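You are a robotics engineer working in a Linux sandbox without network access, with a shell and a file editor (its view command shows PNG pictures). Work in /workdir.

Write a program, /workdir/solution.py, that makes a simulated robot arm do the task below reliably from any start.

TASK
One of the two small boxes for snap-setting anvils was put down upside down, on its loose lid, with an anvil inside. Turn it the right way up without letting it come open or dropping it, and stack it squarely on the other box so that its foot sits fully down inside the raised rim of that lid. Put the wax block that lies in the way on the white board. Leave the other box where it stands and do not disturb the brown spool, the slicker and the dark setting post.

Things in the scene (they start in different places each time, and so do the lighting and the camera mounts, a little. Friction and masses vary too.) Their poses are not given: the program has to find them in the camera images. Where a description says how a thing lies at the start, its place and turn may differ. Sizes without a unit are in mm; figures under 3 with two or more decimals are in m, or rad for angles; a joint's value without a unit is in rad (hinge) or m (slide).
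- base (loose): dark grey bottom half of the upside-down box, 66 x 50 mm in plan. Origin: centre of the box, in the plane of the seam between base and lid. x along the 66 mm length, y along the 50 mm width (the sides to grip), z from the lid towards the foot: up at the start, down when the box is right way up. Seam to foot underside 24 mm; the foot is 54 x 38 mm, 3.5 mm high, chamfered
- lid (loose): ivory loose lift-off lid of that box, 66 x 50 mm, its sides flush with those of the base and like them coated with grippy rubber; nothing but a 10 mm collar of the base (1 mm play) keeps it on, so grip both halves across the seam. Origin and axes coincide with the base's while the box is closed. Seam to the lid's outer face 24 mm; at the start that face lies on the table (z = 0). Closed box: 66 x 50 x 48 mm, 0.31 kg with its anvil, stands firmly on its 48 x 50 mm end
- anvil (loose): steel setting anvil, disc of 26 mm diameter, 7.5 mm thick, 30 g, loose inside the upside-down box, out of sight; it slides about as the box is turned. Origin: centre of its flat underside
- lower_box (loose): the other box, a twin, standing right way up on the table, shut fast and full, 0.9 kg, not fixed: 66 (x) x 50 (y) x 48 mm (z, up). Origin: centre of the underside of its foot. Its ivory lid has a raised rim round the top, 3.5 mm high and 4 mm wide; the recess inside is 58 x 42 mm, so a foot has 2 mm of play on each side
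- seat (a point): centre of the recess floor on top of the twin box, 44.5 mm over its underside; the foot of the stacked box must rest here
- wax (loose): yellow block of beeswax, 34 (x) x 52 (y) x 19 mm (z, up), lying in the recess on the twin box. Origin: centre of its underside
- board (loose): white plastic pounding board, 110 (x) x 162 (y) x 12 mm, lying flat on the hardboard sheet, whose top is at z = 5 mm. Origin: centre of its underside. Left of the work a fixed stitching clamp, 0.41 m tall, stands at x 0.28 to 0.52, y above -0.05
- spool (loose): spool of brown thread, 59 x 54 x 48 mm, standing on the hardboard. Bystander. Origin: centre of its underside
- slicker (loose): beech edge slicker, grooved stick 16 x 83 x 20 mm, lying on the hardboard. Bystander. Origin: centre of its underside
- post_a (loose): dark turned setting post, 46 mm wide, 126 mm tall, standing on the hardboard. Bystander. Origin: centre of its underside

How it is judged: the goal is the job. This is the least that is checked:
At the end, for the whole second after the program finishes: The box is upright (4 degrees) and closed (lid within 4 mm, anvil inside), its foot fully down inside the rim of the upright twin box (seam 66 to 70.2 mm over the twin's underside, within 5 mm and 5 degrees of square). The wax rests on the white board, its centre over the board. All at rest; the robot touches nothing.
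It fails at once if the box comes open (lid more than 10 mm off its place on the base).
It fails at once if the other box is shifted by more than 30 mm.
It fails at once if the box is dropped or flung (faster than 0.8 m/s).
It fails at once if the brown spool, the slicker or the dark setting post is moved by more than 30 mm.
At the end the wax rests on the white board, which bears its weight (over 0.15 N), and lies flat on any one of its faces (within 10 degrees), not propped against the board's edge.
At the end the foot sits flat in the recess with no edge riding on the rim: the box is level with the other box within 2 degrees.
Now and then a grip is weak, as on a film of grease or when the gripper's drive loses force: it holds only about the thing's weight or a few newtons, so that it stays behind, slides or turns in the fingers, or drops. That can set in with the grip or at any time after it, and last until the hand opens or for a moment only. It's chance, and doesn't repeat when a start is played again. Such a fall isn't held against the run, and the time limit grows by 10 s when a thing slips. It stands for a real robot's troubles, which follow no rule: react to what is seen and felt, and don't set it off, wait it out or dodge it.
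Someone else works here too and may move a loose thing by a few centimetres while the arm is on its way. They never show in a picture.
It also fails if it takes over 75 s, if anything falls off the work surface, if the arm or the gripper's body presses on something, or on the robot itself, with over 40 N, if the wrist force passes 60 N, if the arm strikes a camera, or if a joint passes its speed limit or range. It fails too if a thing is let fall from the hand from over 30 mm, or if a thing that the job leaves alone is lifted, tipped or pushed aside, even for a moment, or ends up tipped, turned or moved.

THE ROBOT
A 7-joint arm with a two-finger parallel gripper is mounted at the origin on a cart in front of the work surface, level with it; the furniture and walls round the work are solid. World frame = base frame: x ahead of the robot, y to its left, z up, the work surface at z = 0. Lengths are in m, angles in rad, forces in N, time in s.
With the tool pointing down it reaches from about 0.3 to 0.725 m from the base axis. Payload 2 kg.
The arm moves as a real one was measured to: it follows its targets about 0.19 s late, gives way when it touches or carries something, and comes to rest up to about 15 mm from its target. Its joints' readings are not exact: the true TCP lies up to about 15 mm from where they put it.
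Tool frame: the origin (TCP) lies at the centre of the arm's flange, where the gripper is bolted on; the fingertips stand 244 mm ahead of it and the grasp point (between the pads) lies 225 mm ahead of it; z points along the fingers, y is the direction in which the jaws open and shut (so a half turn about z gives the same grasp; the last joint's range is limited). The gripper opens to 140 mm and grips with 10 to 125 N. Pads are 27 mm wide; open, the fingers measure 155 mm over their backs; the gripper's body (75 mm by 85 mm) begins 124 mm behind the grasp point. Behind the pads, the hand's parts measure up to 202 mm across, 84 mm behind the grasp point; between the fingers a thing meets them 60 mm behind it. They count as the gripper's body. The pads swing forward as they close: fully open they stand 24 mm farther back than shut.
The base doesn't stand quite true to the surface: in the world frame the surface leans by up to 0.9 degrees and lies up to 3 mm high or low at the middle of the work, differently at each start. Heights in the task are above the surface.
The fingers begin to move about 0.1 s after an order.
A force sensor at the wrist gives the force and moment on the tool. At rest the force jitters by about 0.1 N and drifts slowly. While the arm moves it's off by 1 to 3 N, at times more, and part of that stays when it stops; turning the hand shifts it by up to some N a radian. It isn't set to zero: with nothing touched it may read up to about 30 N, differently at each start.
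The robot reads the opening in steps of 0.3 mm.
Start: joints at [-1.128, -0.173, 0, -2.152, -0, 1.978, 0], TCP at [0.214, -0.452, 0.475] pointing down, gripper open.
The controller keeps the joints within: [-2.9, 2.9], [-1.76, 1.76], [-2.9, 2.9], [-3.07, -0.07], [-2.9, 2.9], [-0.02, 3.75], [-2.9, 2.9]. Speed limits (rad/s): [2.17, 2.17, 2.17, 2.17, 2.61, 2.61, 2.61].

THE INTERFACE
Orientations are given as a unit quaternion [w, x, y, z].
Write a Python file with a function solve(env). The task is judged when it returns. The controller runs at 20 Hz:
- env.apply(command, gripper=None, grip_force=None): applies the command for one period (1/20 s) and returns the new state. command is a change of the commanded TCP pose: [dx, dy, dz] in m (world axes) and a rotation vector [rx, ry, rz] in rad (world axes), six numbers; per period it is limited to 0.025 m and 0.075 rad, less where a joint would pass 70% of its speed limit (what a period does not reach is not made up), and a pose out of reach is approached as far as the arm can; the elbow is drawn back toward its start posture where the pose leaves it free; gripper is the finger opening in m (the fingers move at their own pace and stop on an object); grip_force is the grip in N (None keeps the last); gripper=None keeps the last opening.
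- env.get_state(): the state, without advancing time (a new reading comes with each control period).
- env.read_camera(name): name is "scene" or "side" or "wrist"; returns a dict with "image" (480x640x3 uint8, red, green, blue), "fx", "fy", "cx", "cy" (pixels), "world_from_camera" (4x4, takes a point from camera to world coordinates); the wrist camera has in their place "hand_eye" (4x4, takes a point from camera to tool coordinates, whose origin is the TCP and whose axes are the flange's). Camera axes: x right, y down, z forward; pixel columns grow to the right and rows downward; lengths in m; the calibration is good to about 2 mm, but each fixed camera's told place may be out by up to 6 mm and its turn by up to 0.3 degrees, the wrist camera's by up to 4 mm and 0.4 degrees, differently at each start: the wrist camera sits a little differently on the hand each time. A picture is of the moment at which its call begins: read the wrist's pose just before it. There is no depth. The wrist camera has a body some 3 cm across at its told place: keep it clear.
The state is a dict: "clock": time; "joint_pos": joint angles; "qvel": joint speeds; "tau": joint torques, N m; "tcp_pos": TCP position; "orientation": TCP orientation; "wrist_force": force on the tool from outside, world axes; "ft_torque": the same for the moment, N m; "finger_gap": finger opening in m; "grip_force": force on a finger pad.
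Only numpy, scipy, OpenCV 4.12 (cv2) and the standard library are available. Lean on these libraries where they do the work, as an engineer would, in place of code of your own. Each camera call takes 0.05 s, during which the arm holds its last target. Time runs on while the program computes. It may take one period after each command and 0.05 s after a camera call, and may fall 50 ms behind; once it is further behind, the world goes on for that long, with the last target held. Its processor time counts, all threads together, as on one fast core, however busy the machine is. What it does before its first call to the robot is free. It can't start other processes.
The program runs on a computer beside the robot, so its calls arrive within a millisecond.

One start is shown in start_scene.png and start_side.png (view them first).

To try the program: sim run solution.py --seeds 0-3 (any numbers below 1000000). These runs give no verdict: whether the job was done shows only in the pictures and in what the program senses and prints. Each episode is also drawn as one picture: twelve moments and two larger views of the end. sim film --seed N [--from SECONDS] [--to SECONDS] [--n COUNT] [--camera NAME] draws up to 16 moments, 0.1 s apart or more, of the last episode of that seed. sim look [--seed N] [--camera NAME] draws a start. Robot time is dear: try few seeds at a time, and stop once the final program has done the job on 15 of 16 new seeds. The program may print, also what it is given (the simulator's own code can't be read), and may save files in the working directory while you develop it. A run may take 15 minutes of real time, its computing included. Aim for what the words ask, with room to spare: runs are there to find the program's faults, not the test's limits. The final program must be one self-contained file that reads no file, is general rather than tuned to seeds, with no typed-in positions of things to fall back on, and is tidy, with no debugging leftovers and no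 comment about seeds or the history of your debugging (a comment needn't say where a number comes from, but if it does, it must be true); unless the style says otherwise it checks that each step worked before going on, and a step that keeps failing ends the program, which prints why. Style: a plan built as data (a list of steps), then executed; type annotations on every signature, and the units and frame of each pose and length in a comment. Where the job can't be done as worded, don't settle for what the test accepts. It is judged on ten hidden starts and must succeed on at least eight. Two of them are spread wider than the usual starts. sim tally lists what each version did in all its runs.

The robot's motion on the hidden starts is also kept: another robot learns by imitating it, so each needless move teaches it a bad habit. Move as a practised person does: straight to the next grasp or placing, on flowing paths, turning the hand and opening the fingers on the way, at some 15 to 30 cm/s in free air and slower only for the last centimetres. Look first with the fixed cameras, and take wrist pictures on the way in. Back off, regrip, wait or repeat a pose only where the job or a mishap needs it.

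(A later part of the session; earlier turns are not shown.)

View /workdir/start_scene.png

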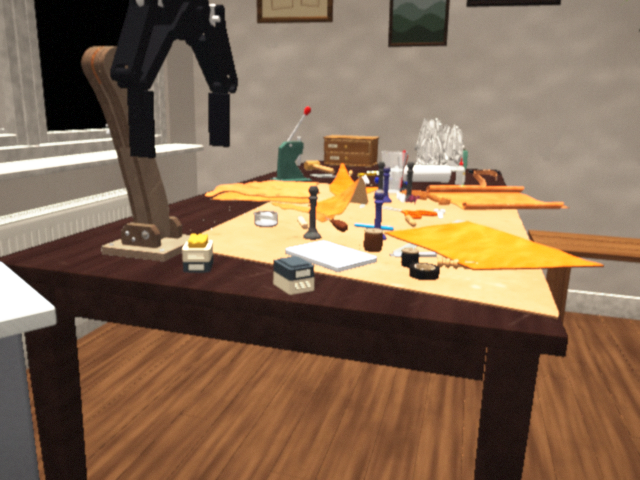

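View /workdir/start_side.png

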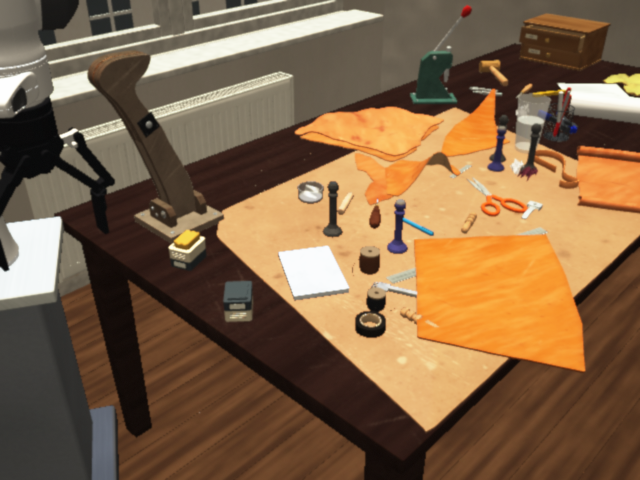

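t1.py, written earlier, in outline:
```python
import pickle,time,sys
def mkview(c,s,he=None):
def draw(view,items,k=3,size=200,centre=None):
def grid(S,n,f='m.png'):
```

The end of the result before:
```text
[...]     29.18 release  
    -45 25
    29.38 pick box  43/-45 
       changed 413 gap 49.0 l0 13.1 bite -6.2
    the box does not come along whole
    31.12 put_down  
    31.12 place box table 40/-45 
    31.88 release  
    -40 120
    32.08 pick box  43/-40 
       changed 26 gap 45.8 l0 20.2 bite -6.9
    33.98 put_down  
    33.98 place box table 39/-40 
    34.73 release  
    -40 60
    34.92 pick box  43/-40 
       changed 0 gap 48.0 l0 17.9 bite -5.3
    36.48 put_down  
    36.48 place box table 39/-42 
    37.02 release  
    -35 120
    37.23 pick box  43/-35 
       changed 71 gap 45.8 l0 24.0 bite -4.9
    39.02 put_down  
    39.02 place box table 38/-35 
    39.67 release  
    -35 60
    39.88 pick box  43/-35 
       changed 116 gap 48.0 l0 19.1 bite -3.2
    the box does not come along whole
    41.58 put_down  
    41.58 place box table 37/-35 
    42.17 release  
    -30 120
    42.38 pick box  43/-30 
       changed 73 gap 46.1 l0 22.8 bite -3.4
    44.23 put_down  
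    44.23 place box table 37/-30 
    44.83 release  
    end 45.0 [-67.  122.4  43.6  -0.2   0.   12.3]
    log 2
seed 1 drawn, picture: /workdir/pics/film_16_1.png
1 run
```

```bash
cd /workdir; cat > a4.py <<'E'
from t1 import *
k=sys.argv[1];L=pickle.load(open(f'd/run{k}.pkl','rb'));ts=[e[0] for e in L['ev'] if e[1]=='put_down'];S=[]
for t in ts:
    idx=[i for i,p in enumerate(L['pics']) if p['t']<t and p['name']=='wrist'][-2:]
    a,b=[np.load(f'd/im/{k}_{i}.npy')[170:370,210:410,::-1] for i in idx]
    S.append(cv2.resize(np.vstack([b,cv2.absdiff(a,b)*3]),None,fx=1.9,fy=1.9))
grid(S,5)
E
python3 a4.py 2; python3 an.py 2 t 2 20 3 | cut -c1-200
```

View /workdir/m.png

```text
2.02 [ 340.4 -435.9  199.1  -10.3   17.2   -0. ] err [ 2.4  0.  -0.1  0.5 -0.3  0.1] trim [ 0.1 -0.2 -0.1  0.   0.   0. ] F [  3.8 -11.4  -7.4] push -1.0 72.0 0
2.17 [ 361.1 -432.2  190.    -1.5   20.1   -0. ] err [ 1.4 -0.5 -0.4  0.3 -0.4  0.1] trim [ 0.1 -0.2 -0.1  0.   0.   0. ] F [ 5.3 -9.4 -7.3] push -0.3 72.0 0
2.38 [ 392.3 -426.4  177.    10.7   23.9   -0.1] err [ 3.6 -0.2 -1.7  0.5 -0.5  0. ] trim [ 0.1 -0.2 -0.1  0.   0.   0. ] F [ 4.2 -9.5 -6. ] push 0.1 72.0 0
2.52 [ 411.1 -421.8  168.7   19.3   27.    -0. ] err [ 0.7  0.1 -1.1  0.1 -0.3  0.1] trim [ 0.1 -0.2 -0.1  0.   0.   0. ] F [ 2.6 -9.3 -5.3] push -0.1 72.0 0
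2.73 [ 441.2 -414.4  157.2   31.3   31.1   -0. ] err [ 1.6  1.9 -0.9  0.2 -0.1  0.1] trim [ 0.1 -0.2 -0.1  0.   0.   0. ] F [  3.7 -10.8  -6.8] push 0.6 72.0 0
2.88 [ 465.5 -411.5  149.5   40.1   33.9   -0.2] err [ 2.3  1.   0.3 -0.1 -0.3 -0.1] trim [ 0.1 -0.2 -0.1  0.   0.   0. ] F [ 2.5 -8.5 -7.5] push -0.1 72.0 0
3.08 [ 497.  -404.4  136.7   51.8   37.6   -0.2] err [ 3.4  3.4 -1.4  0.2 -0.3 -0.1] trim [ 0.1 -0.2 -0.1  0.   0.   0. ] F [ 2.1 -9.1 -8.9] push -2.2 72.0 0
3.23 [ 515.6 -399.6  130.2   59.1   40.1   -0.2] err [ 2.2  4.  -0.8  0.1 -0.2 -0.1] trim [ 0.1 -0.2 -0.1  0.   0.  -0. ] F [ 3.5 -8.  -9.1] push -2.6 72.0 0
3.42 [ 534.2 -396.7  122.3   66.5   42.7   -0.2] err [ 1.7  2.8 -0.8  0.1 -0.1 -0.1] trim [ 0.  -0.3 -0.1  0.   0.  -0. ] F [ 2.8 -7.6 -7.4] push -1.3 72.0 0
3.58 [ 541.8 -398.2  111.9   70.    43.9   -0.1] err [ 0.3  2.   4.4  0.  -0.  -0.1] trim [ 0.  -0.3 -0.1  0.   0.  -0. ] F [ 1.1 -8.5 -8.2] push -0.4 72.0 0
3.77 [ 545.6 -403.7   85.9   72.5   44.5    0.1] err [-1.   0.1 -1.   0.1 -0.2  0.1] trim [ 0.1 -0.4 -0.3  0.   0.  -0. ] F [ 1.5 -7.9 -8.6] push -0.5 72.0 0
3.92 [ 545.1 -408.9   67.8   73.1   44.6    0.2] err [-1.  -0.1 -1.7  0.  -0.3  0.2] trim [ 0.1 -0.3 -0.2  0.   0.  -0. ] F [ 0.2 -8.8 -9.5] push -1.1 72.0 0
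4.12 [ 542.9 -416.2   46.    73.2   44.7    0.1] err [-1.3 -0.3 -0.6 -0.  -0.3  0.1] trim [ 0.1 -0.3 -0.3 -0.   0.   0. ] F [ 0.9 -9.4 -8.2] push 0.1 72.0 0
4.28 [ 542.7 -420.7   33.1   73.2   44.7    0.2] err [-1.4 -0.5 -1.5 -0.  -0.3  0.2] trim [ 0.2 -0.2 -0.3 -0.   0.   0. ] F [ 1.9 -8.8 -8.3] push 0.1 72.0 0
4.47 [ 543.8 -424.2   24.3   73.3   45.1    0.2] err [-0.2 -0.9 -1.1  0.1  0.1  0.2] trim [ 0.3 -0.  -0.1 -0.1  0.   0. ] F [-0.1 -5.3 -2.4] push 3.8 72.0 4
4.62 [ 545.5 -424.7   24.5   73.4   45.4   -0.1] err [ 1.7 -0.1  3.4  0.2  0.4 -0.1] trim [ 0.2 -0.  -0.1 -0.   0.   0. ] F [ 1.2 -7.8 -6.3] push 1.9 72.0 1
4.83 [ 545.6 -425.2   24.1   73.4   45.5   -0.1] err [ 2.1  0.6  6.9  0.2  0.5 -0.1] trim [-0.1 -0.3 -0.8  0.1 -0.  -0. ] F [ 1.  -6.1 -2.4] push 6.1 72.0 3
4.97 [ 545.4 -425.2   23.9   72.9   45.3   -0.4] err [ 2.1  0.7  6.9 -0.3  0.3 -0.4] trim [-0.3 -0.7 -1.8  0.1 -0.  -0.1] F [ 0.9 -6.2  0.6] push 8.3 72.0 4
5.17 [ 545.3 -425.7   24.2   72.5   45.2   -0.7] err [ 2.1  0.2  7.2 -0.8  0.2 -0.7] trim [-0.6 -1.  -2.9  0.2  0.  -0. ] F [ 1.  -6.5 -2.1] push 4.0 72.0 3
5.33 [ 545.4 -425.8   24.1   73.2   45.5   -0.4] err [ 2.3  0.1  7.1 -0.1  0.5 -0.4] trim [-0.9 -1.2 -4.1  0.3  0.1 -0. ] F [ 0.8 -5.4 -0.7] push 1.5 72.0 3
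5.53 [ 545.2 -425.8   23.9   73.2   45.4   -0.3] err [ 2.2  0.1  6.9 -0.   0.4 -0.3] trim [-1.2 -1.5 -5.1  0.4  0.1 -0.1] F [ 2.  -5.6  2.2] push 1.8 72.0 5
5.67 [ 545.2 -425.9   24.    72.9   45.    -0.4] err [ 2.2  0.   7.  -0.3  0.  -0.4] trim [-1.5 -1.7 -6.2  0.4  0.1 -0.1] F [ 1.7 -5.9  0.7] push 1.2 72.0 4
5.88 [ 545.4 -425.9   24.    73.2   45.4   -0.3] err [ 2.5  0.1  7.1 -0.1  0.4 -0.3] trim [-1.8 -1.8 -7.4  0.5  0.2 -0.1] F [ 0.4 -4.7  0.7] push 1.7 72.0 4
6.03 [ 545.3 -425.8   23.9   73.4   45.7   -0.2] err [ 2.4  0.1  6.9  0.1  0.7 -0.2] trim [-2.1 -2.1 -8.4  0.6  0.2 -0.1] F [ 1.2 -5.8  1.3] push 1.5 72.0 5
6.22 [ 545.2 -425.9   23.8   73.1   45.3   -0.3] err [ 2.2 -0.2  6.7 -0.2  0.3 -0.3] trim [-2.4 -2.4 -9.4  0.7  0.2 -0.1] F [ 1.8 -4.9  4.5] push 4.0 72.0 6
6.38 [ 545.2 -425.9   23.9   73.    45.2   -0.3] err [ 2.3 -0.2  6.8 -0.2  0.2 -0.3] trim [ -2.7  -2.5 -10.5   0.7   0.2  -0.2] F [ 0.8 -5.1  3.1] push 3.0 72.0 5
6.58 [ 545.2 -425.9   24.    73.1   45.3   -0.4] err [ 2.3 -0.1  6.9 -0.1  0.3 -0.4] trim [ -3.   -2.6 -11.6   0.8   0.3  -0.2] F [ 1.  -4.5  2.8] push 1.7 72.0 5
6.72 [ 545.2 -425.7   23.9   73.1   45.4   -0.4] err [ 2.3 -0.   6.8 -0.1  0.4 -0.4] trim [ -3.3  -2.9 -12.6   0.9   0.3  -0.2] F [ 2.3 -6.3  3.5] push -1.1 72.0 6
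6.88 [ 544.5 -425.8   24.7   72.7   45.3   -0.5] err [ 1.6 -0.1  7.6 -0.5  0.3 -0.5] trim [ -3.3  -2.9 -12.6   0.9   0.3  -0.2] F [-1.9 -3.5  8.3] push 1.9 62.6 8
7.03 [ 543.8 -426.1   26.2   72.5   45.3   -0.5] err [ 1.  -0.4  9.1 -0.8  0.3 -0.5] trim [ -3.3  -2.9 -12.6   0.9   0.3  -0.2] F [ 2.  -5.7  4.4] push 1.8 47.7 93
7.22 [ 543.9 -426.2   26.4   72.5   45.3   -0.5] err [ 1.1 -0.5  9.2 -0.8  0.3 -0.5] trim [ -3.5  -2.9 -13.6   0.9   0.3  -0.1] F [ 1.4 -4.6  3. ] push 1.0 47.7 93
7.38 [ 544.  -426.3   26.5   73.2   45.5   -0.1] err [ 1.2 -0.7  7.5 -0.1  0.5 -0.1] trim [ -3.7  -3.  -15.    1.    0.3  -0.1] F [ 0.4 -3.9  2.8] push -1.5 47.7 92
7.53 [ 544.  -426.3   26.4   73.3   45.4   -0.1] err [ 1.1 -0.7  4.8  0.1  0.4 -0.1] trim [ -3.9  -3.1 -15.9   1.1   0.3  -0.1] F [ 1.3 -4.8  3.7] push -2.1 47.7 93
7.67 [ 543.9 -426.3   26.4   73.1   45.2   -0.2] err [ 1.1 -0.7  3.2 -0.2  0.2 -0.2] trim [ -4.   -3.1 -16.4   1.1   0.3  -0.1] F [ 1.7 -5.3  2.8] push -1.9 47.7 93
7.83 [ 544.  -426.4   26.5   72.8   45.1   -0.4] err [ 1.1 -0.7  3.  -0.4  0.1 -0.4] trim [ -4.2  -3.1 -16.9   1.2   0.4  -0.1] F [ 1.7 -5.6  1.1] push -1.9 47.7 91
7.97 [ 543.9 -426.4   26.6   73.1   45.1   -0.2] err [ 1.1 -0.8  3.  -0.1  0.1 -0.2] trim [ -4.4  -3.  -17.4   1.2   0.4  -0.1] F [ 1.9 -5.4  0.9] push -1.8 47.7 91
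8.12 [ 543.9 -426.4   26.5   73.4   45.2   -0.2] err [ 1.1 -0.8  2.9  0.1  0.2 -0.2] trim [ -4.5  -3.  -17.9   1.2   0.4  -0.1] F [ 2.1 -5.6  0.8] push -2.0 47.7 92
8.32 [ 543.8 -426.3   26.5   73.    45.1   -0.3] err [ 0.9 -0.7  2.8 -0.2  0.1 -0.3] trim [ -4.6  -3.  -18.3   1.2   0.4  -0.1] F [ 3.1 -6.3  1.8] push 0.7 47.7 92
8.47 [ 543.6 -426.4   26.7   73.3   45.1   -0. ] err [ 0.7 -0.7  0.6  0.1  0.1 -0. ] trim [ -4.6  -2.9 -18.6   1.3   0.4  -0.1] F [ 5.2 -8.9 -2.9] push -2.9 47.7 90
8.68 [ 543.3 -426.4   27.3   73.5   44.7    0.3] err [ 0.4 -0.9 -6.8  0.3 -0.1  0.3] trim [ -4.7  -2.8 -18.3   1.3   0.4  -0.2] F [ 3.9 -9.9 -7.2] push -7.3 47.7 89
8.82 [ 541.5 -425.7   28.2   73.4   43.8    0.7] err [ -1.   -0.6 -11.6   0.4  -0.    0.7] trim [ -4.7  -2.8 -17.8   1.3   0.4  -0.2] F [  2.2 -10.4  -8.5] push -9.5 47.7 89
9.03 [ 540.3 -425.3   31.    72.6   40.4    0.6] err [ -1.2  -2.  -11.7   0.4   0.3   0.6] trim [ -4.7  -2.7 -17.5   1.3   0.4  -0.2] F [  2.1 -10.8  -8.6] push -6.9 47.7 89
9.18 [ 538.6 -424.3   34.8   71.4   35.6    0.6] err [-1.4 -3.4 -9.4  0.3  0.5  0.6] trim [ -4.7  -2.7 -17.4   1.3   0.4  -0.2] F [  2.8 -10.3  -6.8] push -1.5 47.7 89
9.38 [ 534.5 -421.4   41.1   69.3   26.5    0.5] err [-2.8 -4.8 -5.4  0.1  0.4  0.6] trim [ -4.7  -2.7 -17.3   1.3   0.4  -0.2] F [  1.6 -12.8  -4.1] push 3.2 47.7 89
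9.53 [ 531.1 -419.1   45.7   67.6   18.8    0.1] err [-3.9 -6.5 -2.7  0.1  0.6  0.2] trim [ -4.7  -2.7 -17.3   1.3   0.4  -0.2] F [  1.3 -12.1  -3.3] push 4.9 47.7 90
9.72 [ 527.4 -419.2   50.3   65.3    8.8   -1. ] err [ -4.8 -11.9  -0.9   0.1   0.9  -0.8] trim [ -4.7  -2.6 -17.3   1.3   0.4  -0.2] F [  1.1 -14.6  -0.7] push 5.1 47.7 90
9.88 [ 523.3 -412.8   53.1   63.1    0.7   -0.3] err [-6.7 -9.9 -0.3 -0.3  1.2 -0.1] trim [ -4.7  -2.6 -17.3   1.3   0.4  -0.2] F [  1.8 -12.8  -2.4] push 3.2 47.7 90
10.07 [ 521.3 -402.    54.7   60.8  -10.1    0.3] err [-5.8 -4.5 -1.8 -0.4  0.8  0.5] trim [ -4.6  -2.6 -17.3   1.3   0.4  -0.2] F [  2.2 -12.5  -2.3] push 1.3 47.7 90
10.22 [ 519.7 -396.7   54.5   59.   -18.5    0.3] err [-5.3 -3.5 -4.2 -0.4  0.7  0.6] trim [ -4.6  -2.6 -17.3   1.3   0.4  -0.2] F [  1.8 -12.6  -3.6] push -0.9 47.7 90
10.43 [ 515.  -389.9   52.9   56.5  -29.4    0.8] err [-7.2 -2.1 -8.9 -0.7  0.2  1.1] trim [ -4.6  -2.6 -17.2   1.3   0.4  -0.2] F [  0.9 -11.7  -7.1] push -4.1 47.7 89
10.57 [ 512.7 -382.4   50.7   54.8  -36.7    1.3] err [ -7.7   1.9 -12.9  -0.9  -0.    1.6] trim [ -4.6  -2.5 -17.1   1.3   0.4  -0.1] F [  0.5 -10.6  -9.4] push -6.5 47.7 89
10.78 [ 512.5 -380.2   47.5   53.3  -43.5    1. ] err [ -6.    1.  -12.5  -0.9  -0.2   1.3] trim [ -4.5  -2.5 -16.9   1.3   0.3  -0.2] F [ -0.2 -10.6  -8.3] push -5.5 47.7 89
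10.93 [ 512.  -381.1   47.6   52.8  -46.5    0.7] err [-5.6 -1.1 -9.1 -0.8 -0.4  1. ] trim [ -4.3  -2.4 -16.3   1.2   0.3  -0.2] F [ -0.9 -11.4  -4.9] push -0.1 47.7 90
11.12 [ 512.7 -381.7   47.6   52.6  -47.8    0.2] err [-4.6 -2.2 -6.  -0.8 -0.7  0.6] trim [ -4.1  -2.3 -15.9   1.2   0.3  -0.1] F [ -3.  -11.3  -2. ] push 7.0 47.7 90
11.28 [ 515.6 -378.7   48.8   52.9  -48.     0.1] err [-1.7  0.8 -4.9 -0.5 -1.   0.4] trim [ -4.1  -2.3 -15.9   1.2   0.3  -0.1] F [  0.5 -10.3  -5.1] push 3.2 70.2 0
11.47 [ 518.3 -376.    49.1   53.3  -48.1   -0.1] err [ 1.   3.6 -4.6 -0.1 -1.   0.3] trim [ -3.9  -2.3 -14.7   1.    0.4  -0.1] F [  1.4 -11.3  -5.2] push 0.1 79.9 0
11.62 [ 515.  -378.1   44.2   52.9  -47.1    0.4] err [-2.6  1.2 -9.3 -0.5 -0.6  0.7] trim [ -3.8  -2.4 -13.8   0.9   0.4  -0.2] F [  0.  -11.8  -5.5] push -1.5 79.9 0
11.82 [ 514.6 -380.3   40.    52.6  -44.1    0.6] err [ -3.2  -1.4 -13.4  -0.7  -0.8   0.9] trim [ -3.7  -2.3 -13.4   0.9   0.4  -0.2] F [  0.6 -11.1  -5.4] push -0.7 79.9 0
11.97 [ 515.5 -380.3   40.2   52.7  -39.     0.7] err [ -2.4  -1.8 -13.   -0.6  -1.    1. ] trim [ -3.7  -2.3 -13.3   0.9   0.4  -0.2] F [  1.  -13.1  -4.9] push 0.2 79.9 0
12.18 [ 516.5 -376.9   44.    52.9  -29.     0.8] err [-1.3  1.3 -9.2 -0.3 -0.3  1.1] trim [ -3.7  -2.2 -13.2   0.9   0.4  -0.2] F [ 1.  -9.5 -4.5] push 0.1 79.9 0
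12.32 [ 515.7 -375.4   46.1   53.   -20.9    0.8] err [-2.   2.8 -7.3 -0.2 -0.4  1. ] trim [ -3.7  -2.2 -13.1   0.9   0.4  -0.2] F [  2.4 -10.9  -5.3] push 0.2 79.9 0
12.53 [ 513.2 -374.4   45.6   53.1  -10.1    0.9] err [-4.2  3.9 -8.6 -0.1 -0.3  1.1] trim [ -3.7  -2.2 -13.1   0.9   0.4  -0.2] F [ 1.4 -9.2 -4.4] push 0.4 79.9 0
12.68 [ 512.  -375.4   45.9   53.1   -2.     1.1] err [-5.8  3.3 -9.4 -0.  -0.6  1.2] trim [ -3.7  -2.2 -13.    0.9   0.4  -0.2] F [ 1.8 -9.5 -3.8] push 0.5 79.9 0
12.88 [ 516.  -374.5   47.6   53.1    8.5    0.1] err [-2.   4.8 -9.4  0.1 -0.8  0.2] trim [ -3.7  -2.2 -13.    0.9   0.4  -0.2] F [ 3.3 -9.1 -6.3] push -0.7 79.9 0
13.03 [ 513.6 -371.    50.5   53.6   15.9    1. ] err [-5.4  8.5 -8.3  0.5 -1.3  1.1] trim [ -3.6  -2.2 -12.9   0.9   0.4  -0.2] F [ 1.  -8.5 -5.8] push -0.3 79.9 0
13.22 [ 517.8 -373.8   52.6   53.5   24.2    1.1] err [-2.1  5.8 -8.2  0.5 -0.8  1.1] trim [ -3.6  -2.2 -12.8   0.8   0.4  -0.2] F [ 3.9 -8.7 -6.4] push -1.1 79.9 0
13.38 [ 521.  -375.1   49.2   53.6   27.8    0.7] err [ -0.3   4.1 -11.2   0.4  -0.5   0.7] trim [ -3.6  -2.3 -12.4   0.8   0.4  -0.2] F [ 2.8 -8.  -7.3] push -2.1 79.9 0
13.57 [ 520.5 -376.6   48.6   53.6   29.4    0.6] err [ -1.7   2.3 -11.3   0.4  -0.3   0.6] trim [ -3.5  -2.5 -10.7   0.7   0.4  -0.2] F [ 2.1 -9.1 -7.3] push -2.1 79.9 0
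13.72 [ 521.  -379.4   51.    53.4   29.6    0.3] err [-1.5 -0.4 -8.9  0.1 -0.3  0.3] trim [-3.3 -2.5 -8.9  0.6  0.3 -0.2] F [ 2.1 -9.2 -7.6] push -1.4 79.9 0
13.93 [ 521.8 -380.3   52.5   53.3   29.7    0.2] err [-0.9 -1.2 -7.5 -0.  -0.3  0.2] trim [-3.1 -2.1 -7.6  0.5  0.3 -0.2] F [ 2.  -8.7 -7.7] push -0.1 79.9 0
14.07 [ 522.2 -379.6   52.8   53.4   29.8    0.2] err [-0.4 -0.5 -7.2  0.  -0.2  0.2] trim [-3.  -1.7 -6.3  0.5  0.3 -0.2] F [ 2.3 -8.7 -7.4] push -0.0 79.9 0
14.28 [ 522.6 -379.5   53.8   53.5   29.9    0.1] err [-0.1 -0.4 -6.1  0.  -0.1  0.1] trim [-3.  -1.5 -5.2  0.4  0.3 -0.2] F [ 2.1 -8.9 -7.1] push 0.3 79.9 0
14.43 [ 522.6 -379.8   54.6   53.5   29.9    0.1] err [-0.1 -0.7 -5.3  0.  -0.1  0.1] trim [-3.  -1.3 -4.1  0.4  0.3 -0.2] F [ 2.2 -9.1 -7.5] push 0.2 79.9 0
14.62 [ 522.4 -380.2   55.5   53.6   29.9    0.1] err [-0.4 -1.  -4.4  0.2 -0.1  0.1] trim [-3.  -1.1 -3.3  0.4  0.3 -0.2] F [ 2.1 -8.8 -7.5] push -0.1 79.9 0
14.78 [ 522.3 -380.3   56.    53.6   30.     0.1] err [-0.4 -1.2 -3.8  0.1  0.   0.1] trim [-2.9 -0.9 -2.6  0.4  0.3 -0.2] F [ 2.3 -9.  -7.6] push -0.3 79.9 0
14.97 [ 522.6 -380.1   56.5   53.7   30.1    0.1] err [-0.2 -0.9 -3.2  0.2  0.1  0.1] trim [-2.9 -0.7 -2.1  0.4  0.3 -0.2] F [ 2.1 -8.9 -7.1] push 0.1 79.9 0
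15.12 [ 522.6 -380.1   56.9   53.7   30.1    0.1] err [-0.2 -0.9 -2.9  0.2  0.1  0.1] trim [-2.9 -0.7 -2.1  0.4  0.3 -0.2] F [ 1.9 -9.2 -7.2] push 0.2 57.5 0
15.28 [ 522.2 -378.7   57.5   53.6   30.     0.1] err [-0.6  0.5 -2.3  0.1 -0.   0.1] trim [-2.9 -0.7 -2.1  0.4  0.3 -0.2] F [ 2.5 -7.  -5.8] push -0.4 47.4 90
15.47 [ 522.2 -378.7   57.6   53.6   30.     0.1] err [-0.6  0.5 -2.6  0.1 -0.   0.1] trim [-2.8 -0.8 -1.7  0.4  0.3 -0.2] F [  2.1  -9.2 -10.5] push -2.3 47.4 89
15.62 [ 522.  -378.8   57.9   53.6   30.     0.2] err [-0.8  0.4 -4.4  0.1  0.   0.2] trim [-2.7 -0.8 -1.2  0.3  0.3 -0.2] F [  1.8  -9.2 -11.3] push -3.7 47.4 89
15.78 [ 522.1 -379.1   60.5   53.7   30.     0.2] err [-0.7  0.1 -4.5  0.2  0.   0.2] trim [-2.7 -0.8 -0.4  0.3  0.2 -0.2] F [  2.   -8.8 -11.6] push -3.8 47.4 89
15.97 [ 522.9 -379.5   64.5   53.6   29.9    0.1] err [ 0.1 -0.3 -1.6  0.1 -0.1  0.1] trim [-2.7 -0.8  0.1  0.3  0.2 -0.2] F [  1.8  -9.3 -10.2] push -1.0 47.4 89
16.12 [ 522.5 -379.7   66.3   53.6   30.     0.1] err [-0.2 -0.6 -3.1  0.1 -0.   0.1] trim [-2.7 -0.7  0.4  0.3  0.2 -0.2] F [  1.6  -9.6 -11.1] push -0.2 47.4 89
16.32 [ 522.  -378.8   75.1   53.6   29.8    0.3] err [-0.8  0.4 -5.6  0.1 -0.1  0.3] trim [-2.7 -0.6  0.8  0.3  0.2 -0.2] F [  2.4  -8.4 -10.8] push 0.1 47.4 89
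16.48 [ 524.1 -377.8   86.5   53.5   28.8    0.1] err [ 1.5  1.6 -3.2  0.1 -0.2  0.1] trim [-2.7 -0.6  1.   0.3  0.2 -0.2] F [  1.4  -8.8 -11.1] push -0.0 47.4 89
16.68 [ 522.6 -377.    95.2   53.    25.6    0.4] err [0.9 3.2 2.4 0.1 0.3 0.4] trim [-2.8 -0.7  1.1  0.3  0.2 -0.2] F [ 2.2 -8.4 -9.1] push 1.8 47.4 89
16.82 [ 520.6 -378.7   90.6   52.5   20.5    0.5] err [-0.   2.6 -0.5  0.2  0.4  0.5] trim [-2.8 -0.7  1.   0.3  0.2 -0.2] F [  2.4  -7.9 -10.9] push 0.4 47.4 89
17.02 [ 515.4 -383.    84.2   51.3   11.2    0.8] err [-3.2  0.1 -3.   0.   0.3  0.8] trim [-2.8 -0.7  1.1  0.3  0.2 -0.2] F [ 2.3 -9.4 -9. ] push 1.6 47.4 89
17.18 [ 513.7 -384.    83.3   50.3    3.1    0.8] err [-3.2  0.7 -0.5  0.   0.2  0.8] trim [-2.8 -0.7  1.1  0.3  0.2 -0.2] F [ 2.8 -8.7 -9.2] push 0.9 47.4 89
17.38 [ 510.2 -385.6   81.2   49.1   -7.4    0.7] err [-4.7  1.   1.6 -0.   0.2  0.7] trim [-2.8 -0.7  1.1  0.3  0.2 -0.2] F [  1.5 -10.9  -9.8] push -0.3 47.4 89
17.52 [ 510.2 -387.3   78.6   48.1  -15.5    0. ] err [-3.1  0.8  2.5  0.   0.6  0.1] trim [-2.8 -0.7  1.1  0.3  0.2 -0.2] F [ 2.  -9.5 -7.9] push 1.7 47.4 89
17.73 [ 504.6 -391.1   69.5   46.6  -25.5   -0.1] err [-6.7 -1.1 -2.5 -0.3  1.2 -0. ] trim [-2.8 -0.7  1.   0.3  0.2 -0.2] F [ 1.7 -8.6 -8.7] push 0.5 47.4 89
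17.88 [ 501.8 -386.1   67.9   45.2  -34.3    1.5] err [-8.1  5.4 -0.6 -0.7  1.   1.6] trim [-2.8 -0.7  1.   0.3  0.2 -0.2] F [  1.7 -10.3  -7.4] push 1.3 47.4 89
18.07 [ 502.9 -392.4   65.3   44.2  -45.     1. ] err [-5.2  1.1  0.6 -0.6  0.8  1.1] trim [-2.7 -0.7  1.   0.3  0.2 -0.2] F [  1.6 -10.5  -6.7] push 0.9 47.4 89
18.23 [ 501.4 -394.8   59.2   43.4  -51.7    0.8] err [-5.5 -0.1 -0.8 -0.6  0.6  0.9] trim [-2.7 -0.7  1.   0.3  0.2 -0.2] F [ -0.4 -11.9  -7.3] push 1.0 47.4 90
18.43 [ 501.  -395.8   47.5   42.6  -57.6    0.8] err [-4.8 -0.  -4.  -0.7  0.2  0.8] trim [-2.6 -0.7  1.   0.3  0.1 -0.2] F [ -0.3 -11.5  -8.7] push -0.1 47.4 90
18.57 [ 503.  -396.7   41.6   42.5  -59.5    0.4] err [-2.6 -0.6 -4.8 -0.5  0.2  0.4] trim [-2.4 -0.7  1.3  0.3  0.1 -0.2] F [ -0.3 -12.   -9.1] push -1.1 47.4 89
18.77 [ 506.3 -394.7   39.1   42.8  -60.2    0.2] err [-1.  -0.5 -0.5 -0.1  0.4  0.2] trim [-2.3 -0.7  1.5  0.3  0.1 -0.2] F [ -0.7 -11.6  -7.8] push -0.3 47.4 89
18.93 [ 511.1 -388.3   37.5   43.   -61.1    0.3] err [-0.5  1.4  2.2  0.1  0.4  0.3] trim [-2.3 -0.7  1.3  0.3  0.  -0.2] F [  0.7 -11.3  -7.6] push 0.8 47.4 89
19.12 [ 513.6 -383.9   30.9   42.9  -61.9    0.5] err [-0.6  3.   0.1 -0.1  0.1  0.5] trim [-2.5 -1.   0.9  0.3 -0.  -0.3] F [ -0.  -12.2  -9.1] push -0.3 47.4 89
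19.27 [ 513.3 -384.6   27.1   42.8  -62.1    0.3] err [-1.5  1.4 -0.5 -0.3 -0.   0.4] trim [-2.5 -1.3  1.   0.3 -0.  -0.3] F [  0.8 -11.7  -8.6] push -0.4 47.4 89
19.48 [ 514.6 -385.8   25.3   42.8  -62.3   -0. ] err [-0.3 -0.2  1.7 -0.3 -0.1  0.1] trim [-2.2 -1.4  0.9  0.3 -0.  -0.3] F [  0.5 -11.8  -8.2] push -0.4 47.4 89
19.62 [ 514.4 -385.3   22.9   43.   -62.1   -0. ] err [-0.5  0.2  2.3 -0.1  0.   0.2] trim [-2.1 -1.4  0.7  0.2 -0.  -0.3] F [ -1.6 -11.7  -3.6] push 2.3 47.4 90
19.82 [ 514.6 -385.1   23.1   43.5  -62.    -0.3] err [-0.3  0.4  3.5  0.4  0.1 -0.1] trim [-2.1 -1.4  0.7  0.2 -0.  -0.3] F [ -0.3 -12.1  -5.7] push 3.2 47.4 90
19.98 [ 516.1 -384.5   24.3   43.9  -62.2   -0.6] err [ 1.2  1.   4.7  0.7 -0.  -0.4] trim [-2.2 -1.4  0.4  0.2 -0.  -0.3] F [ -0.1 -11.7  -5. ] push 3.0 72.4 0
```

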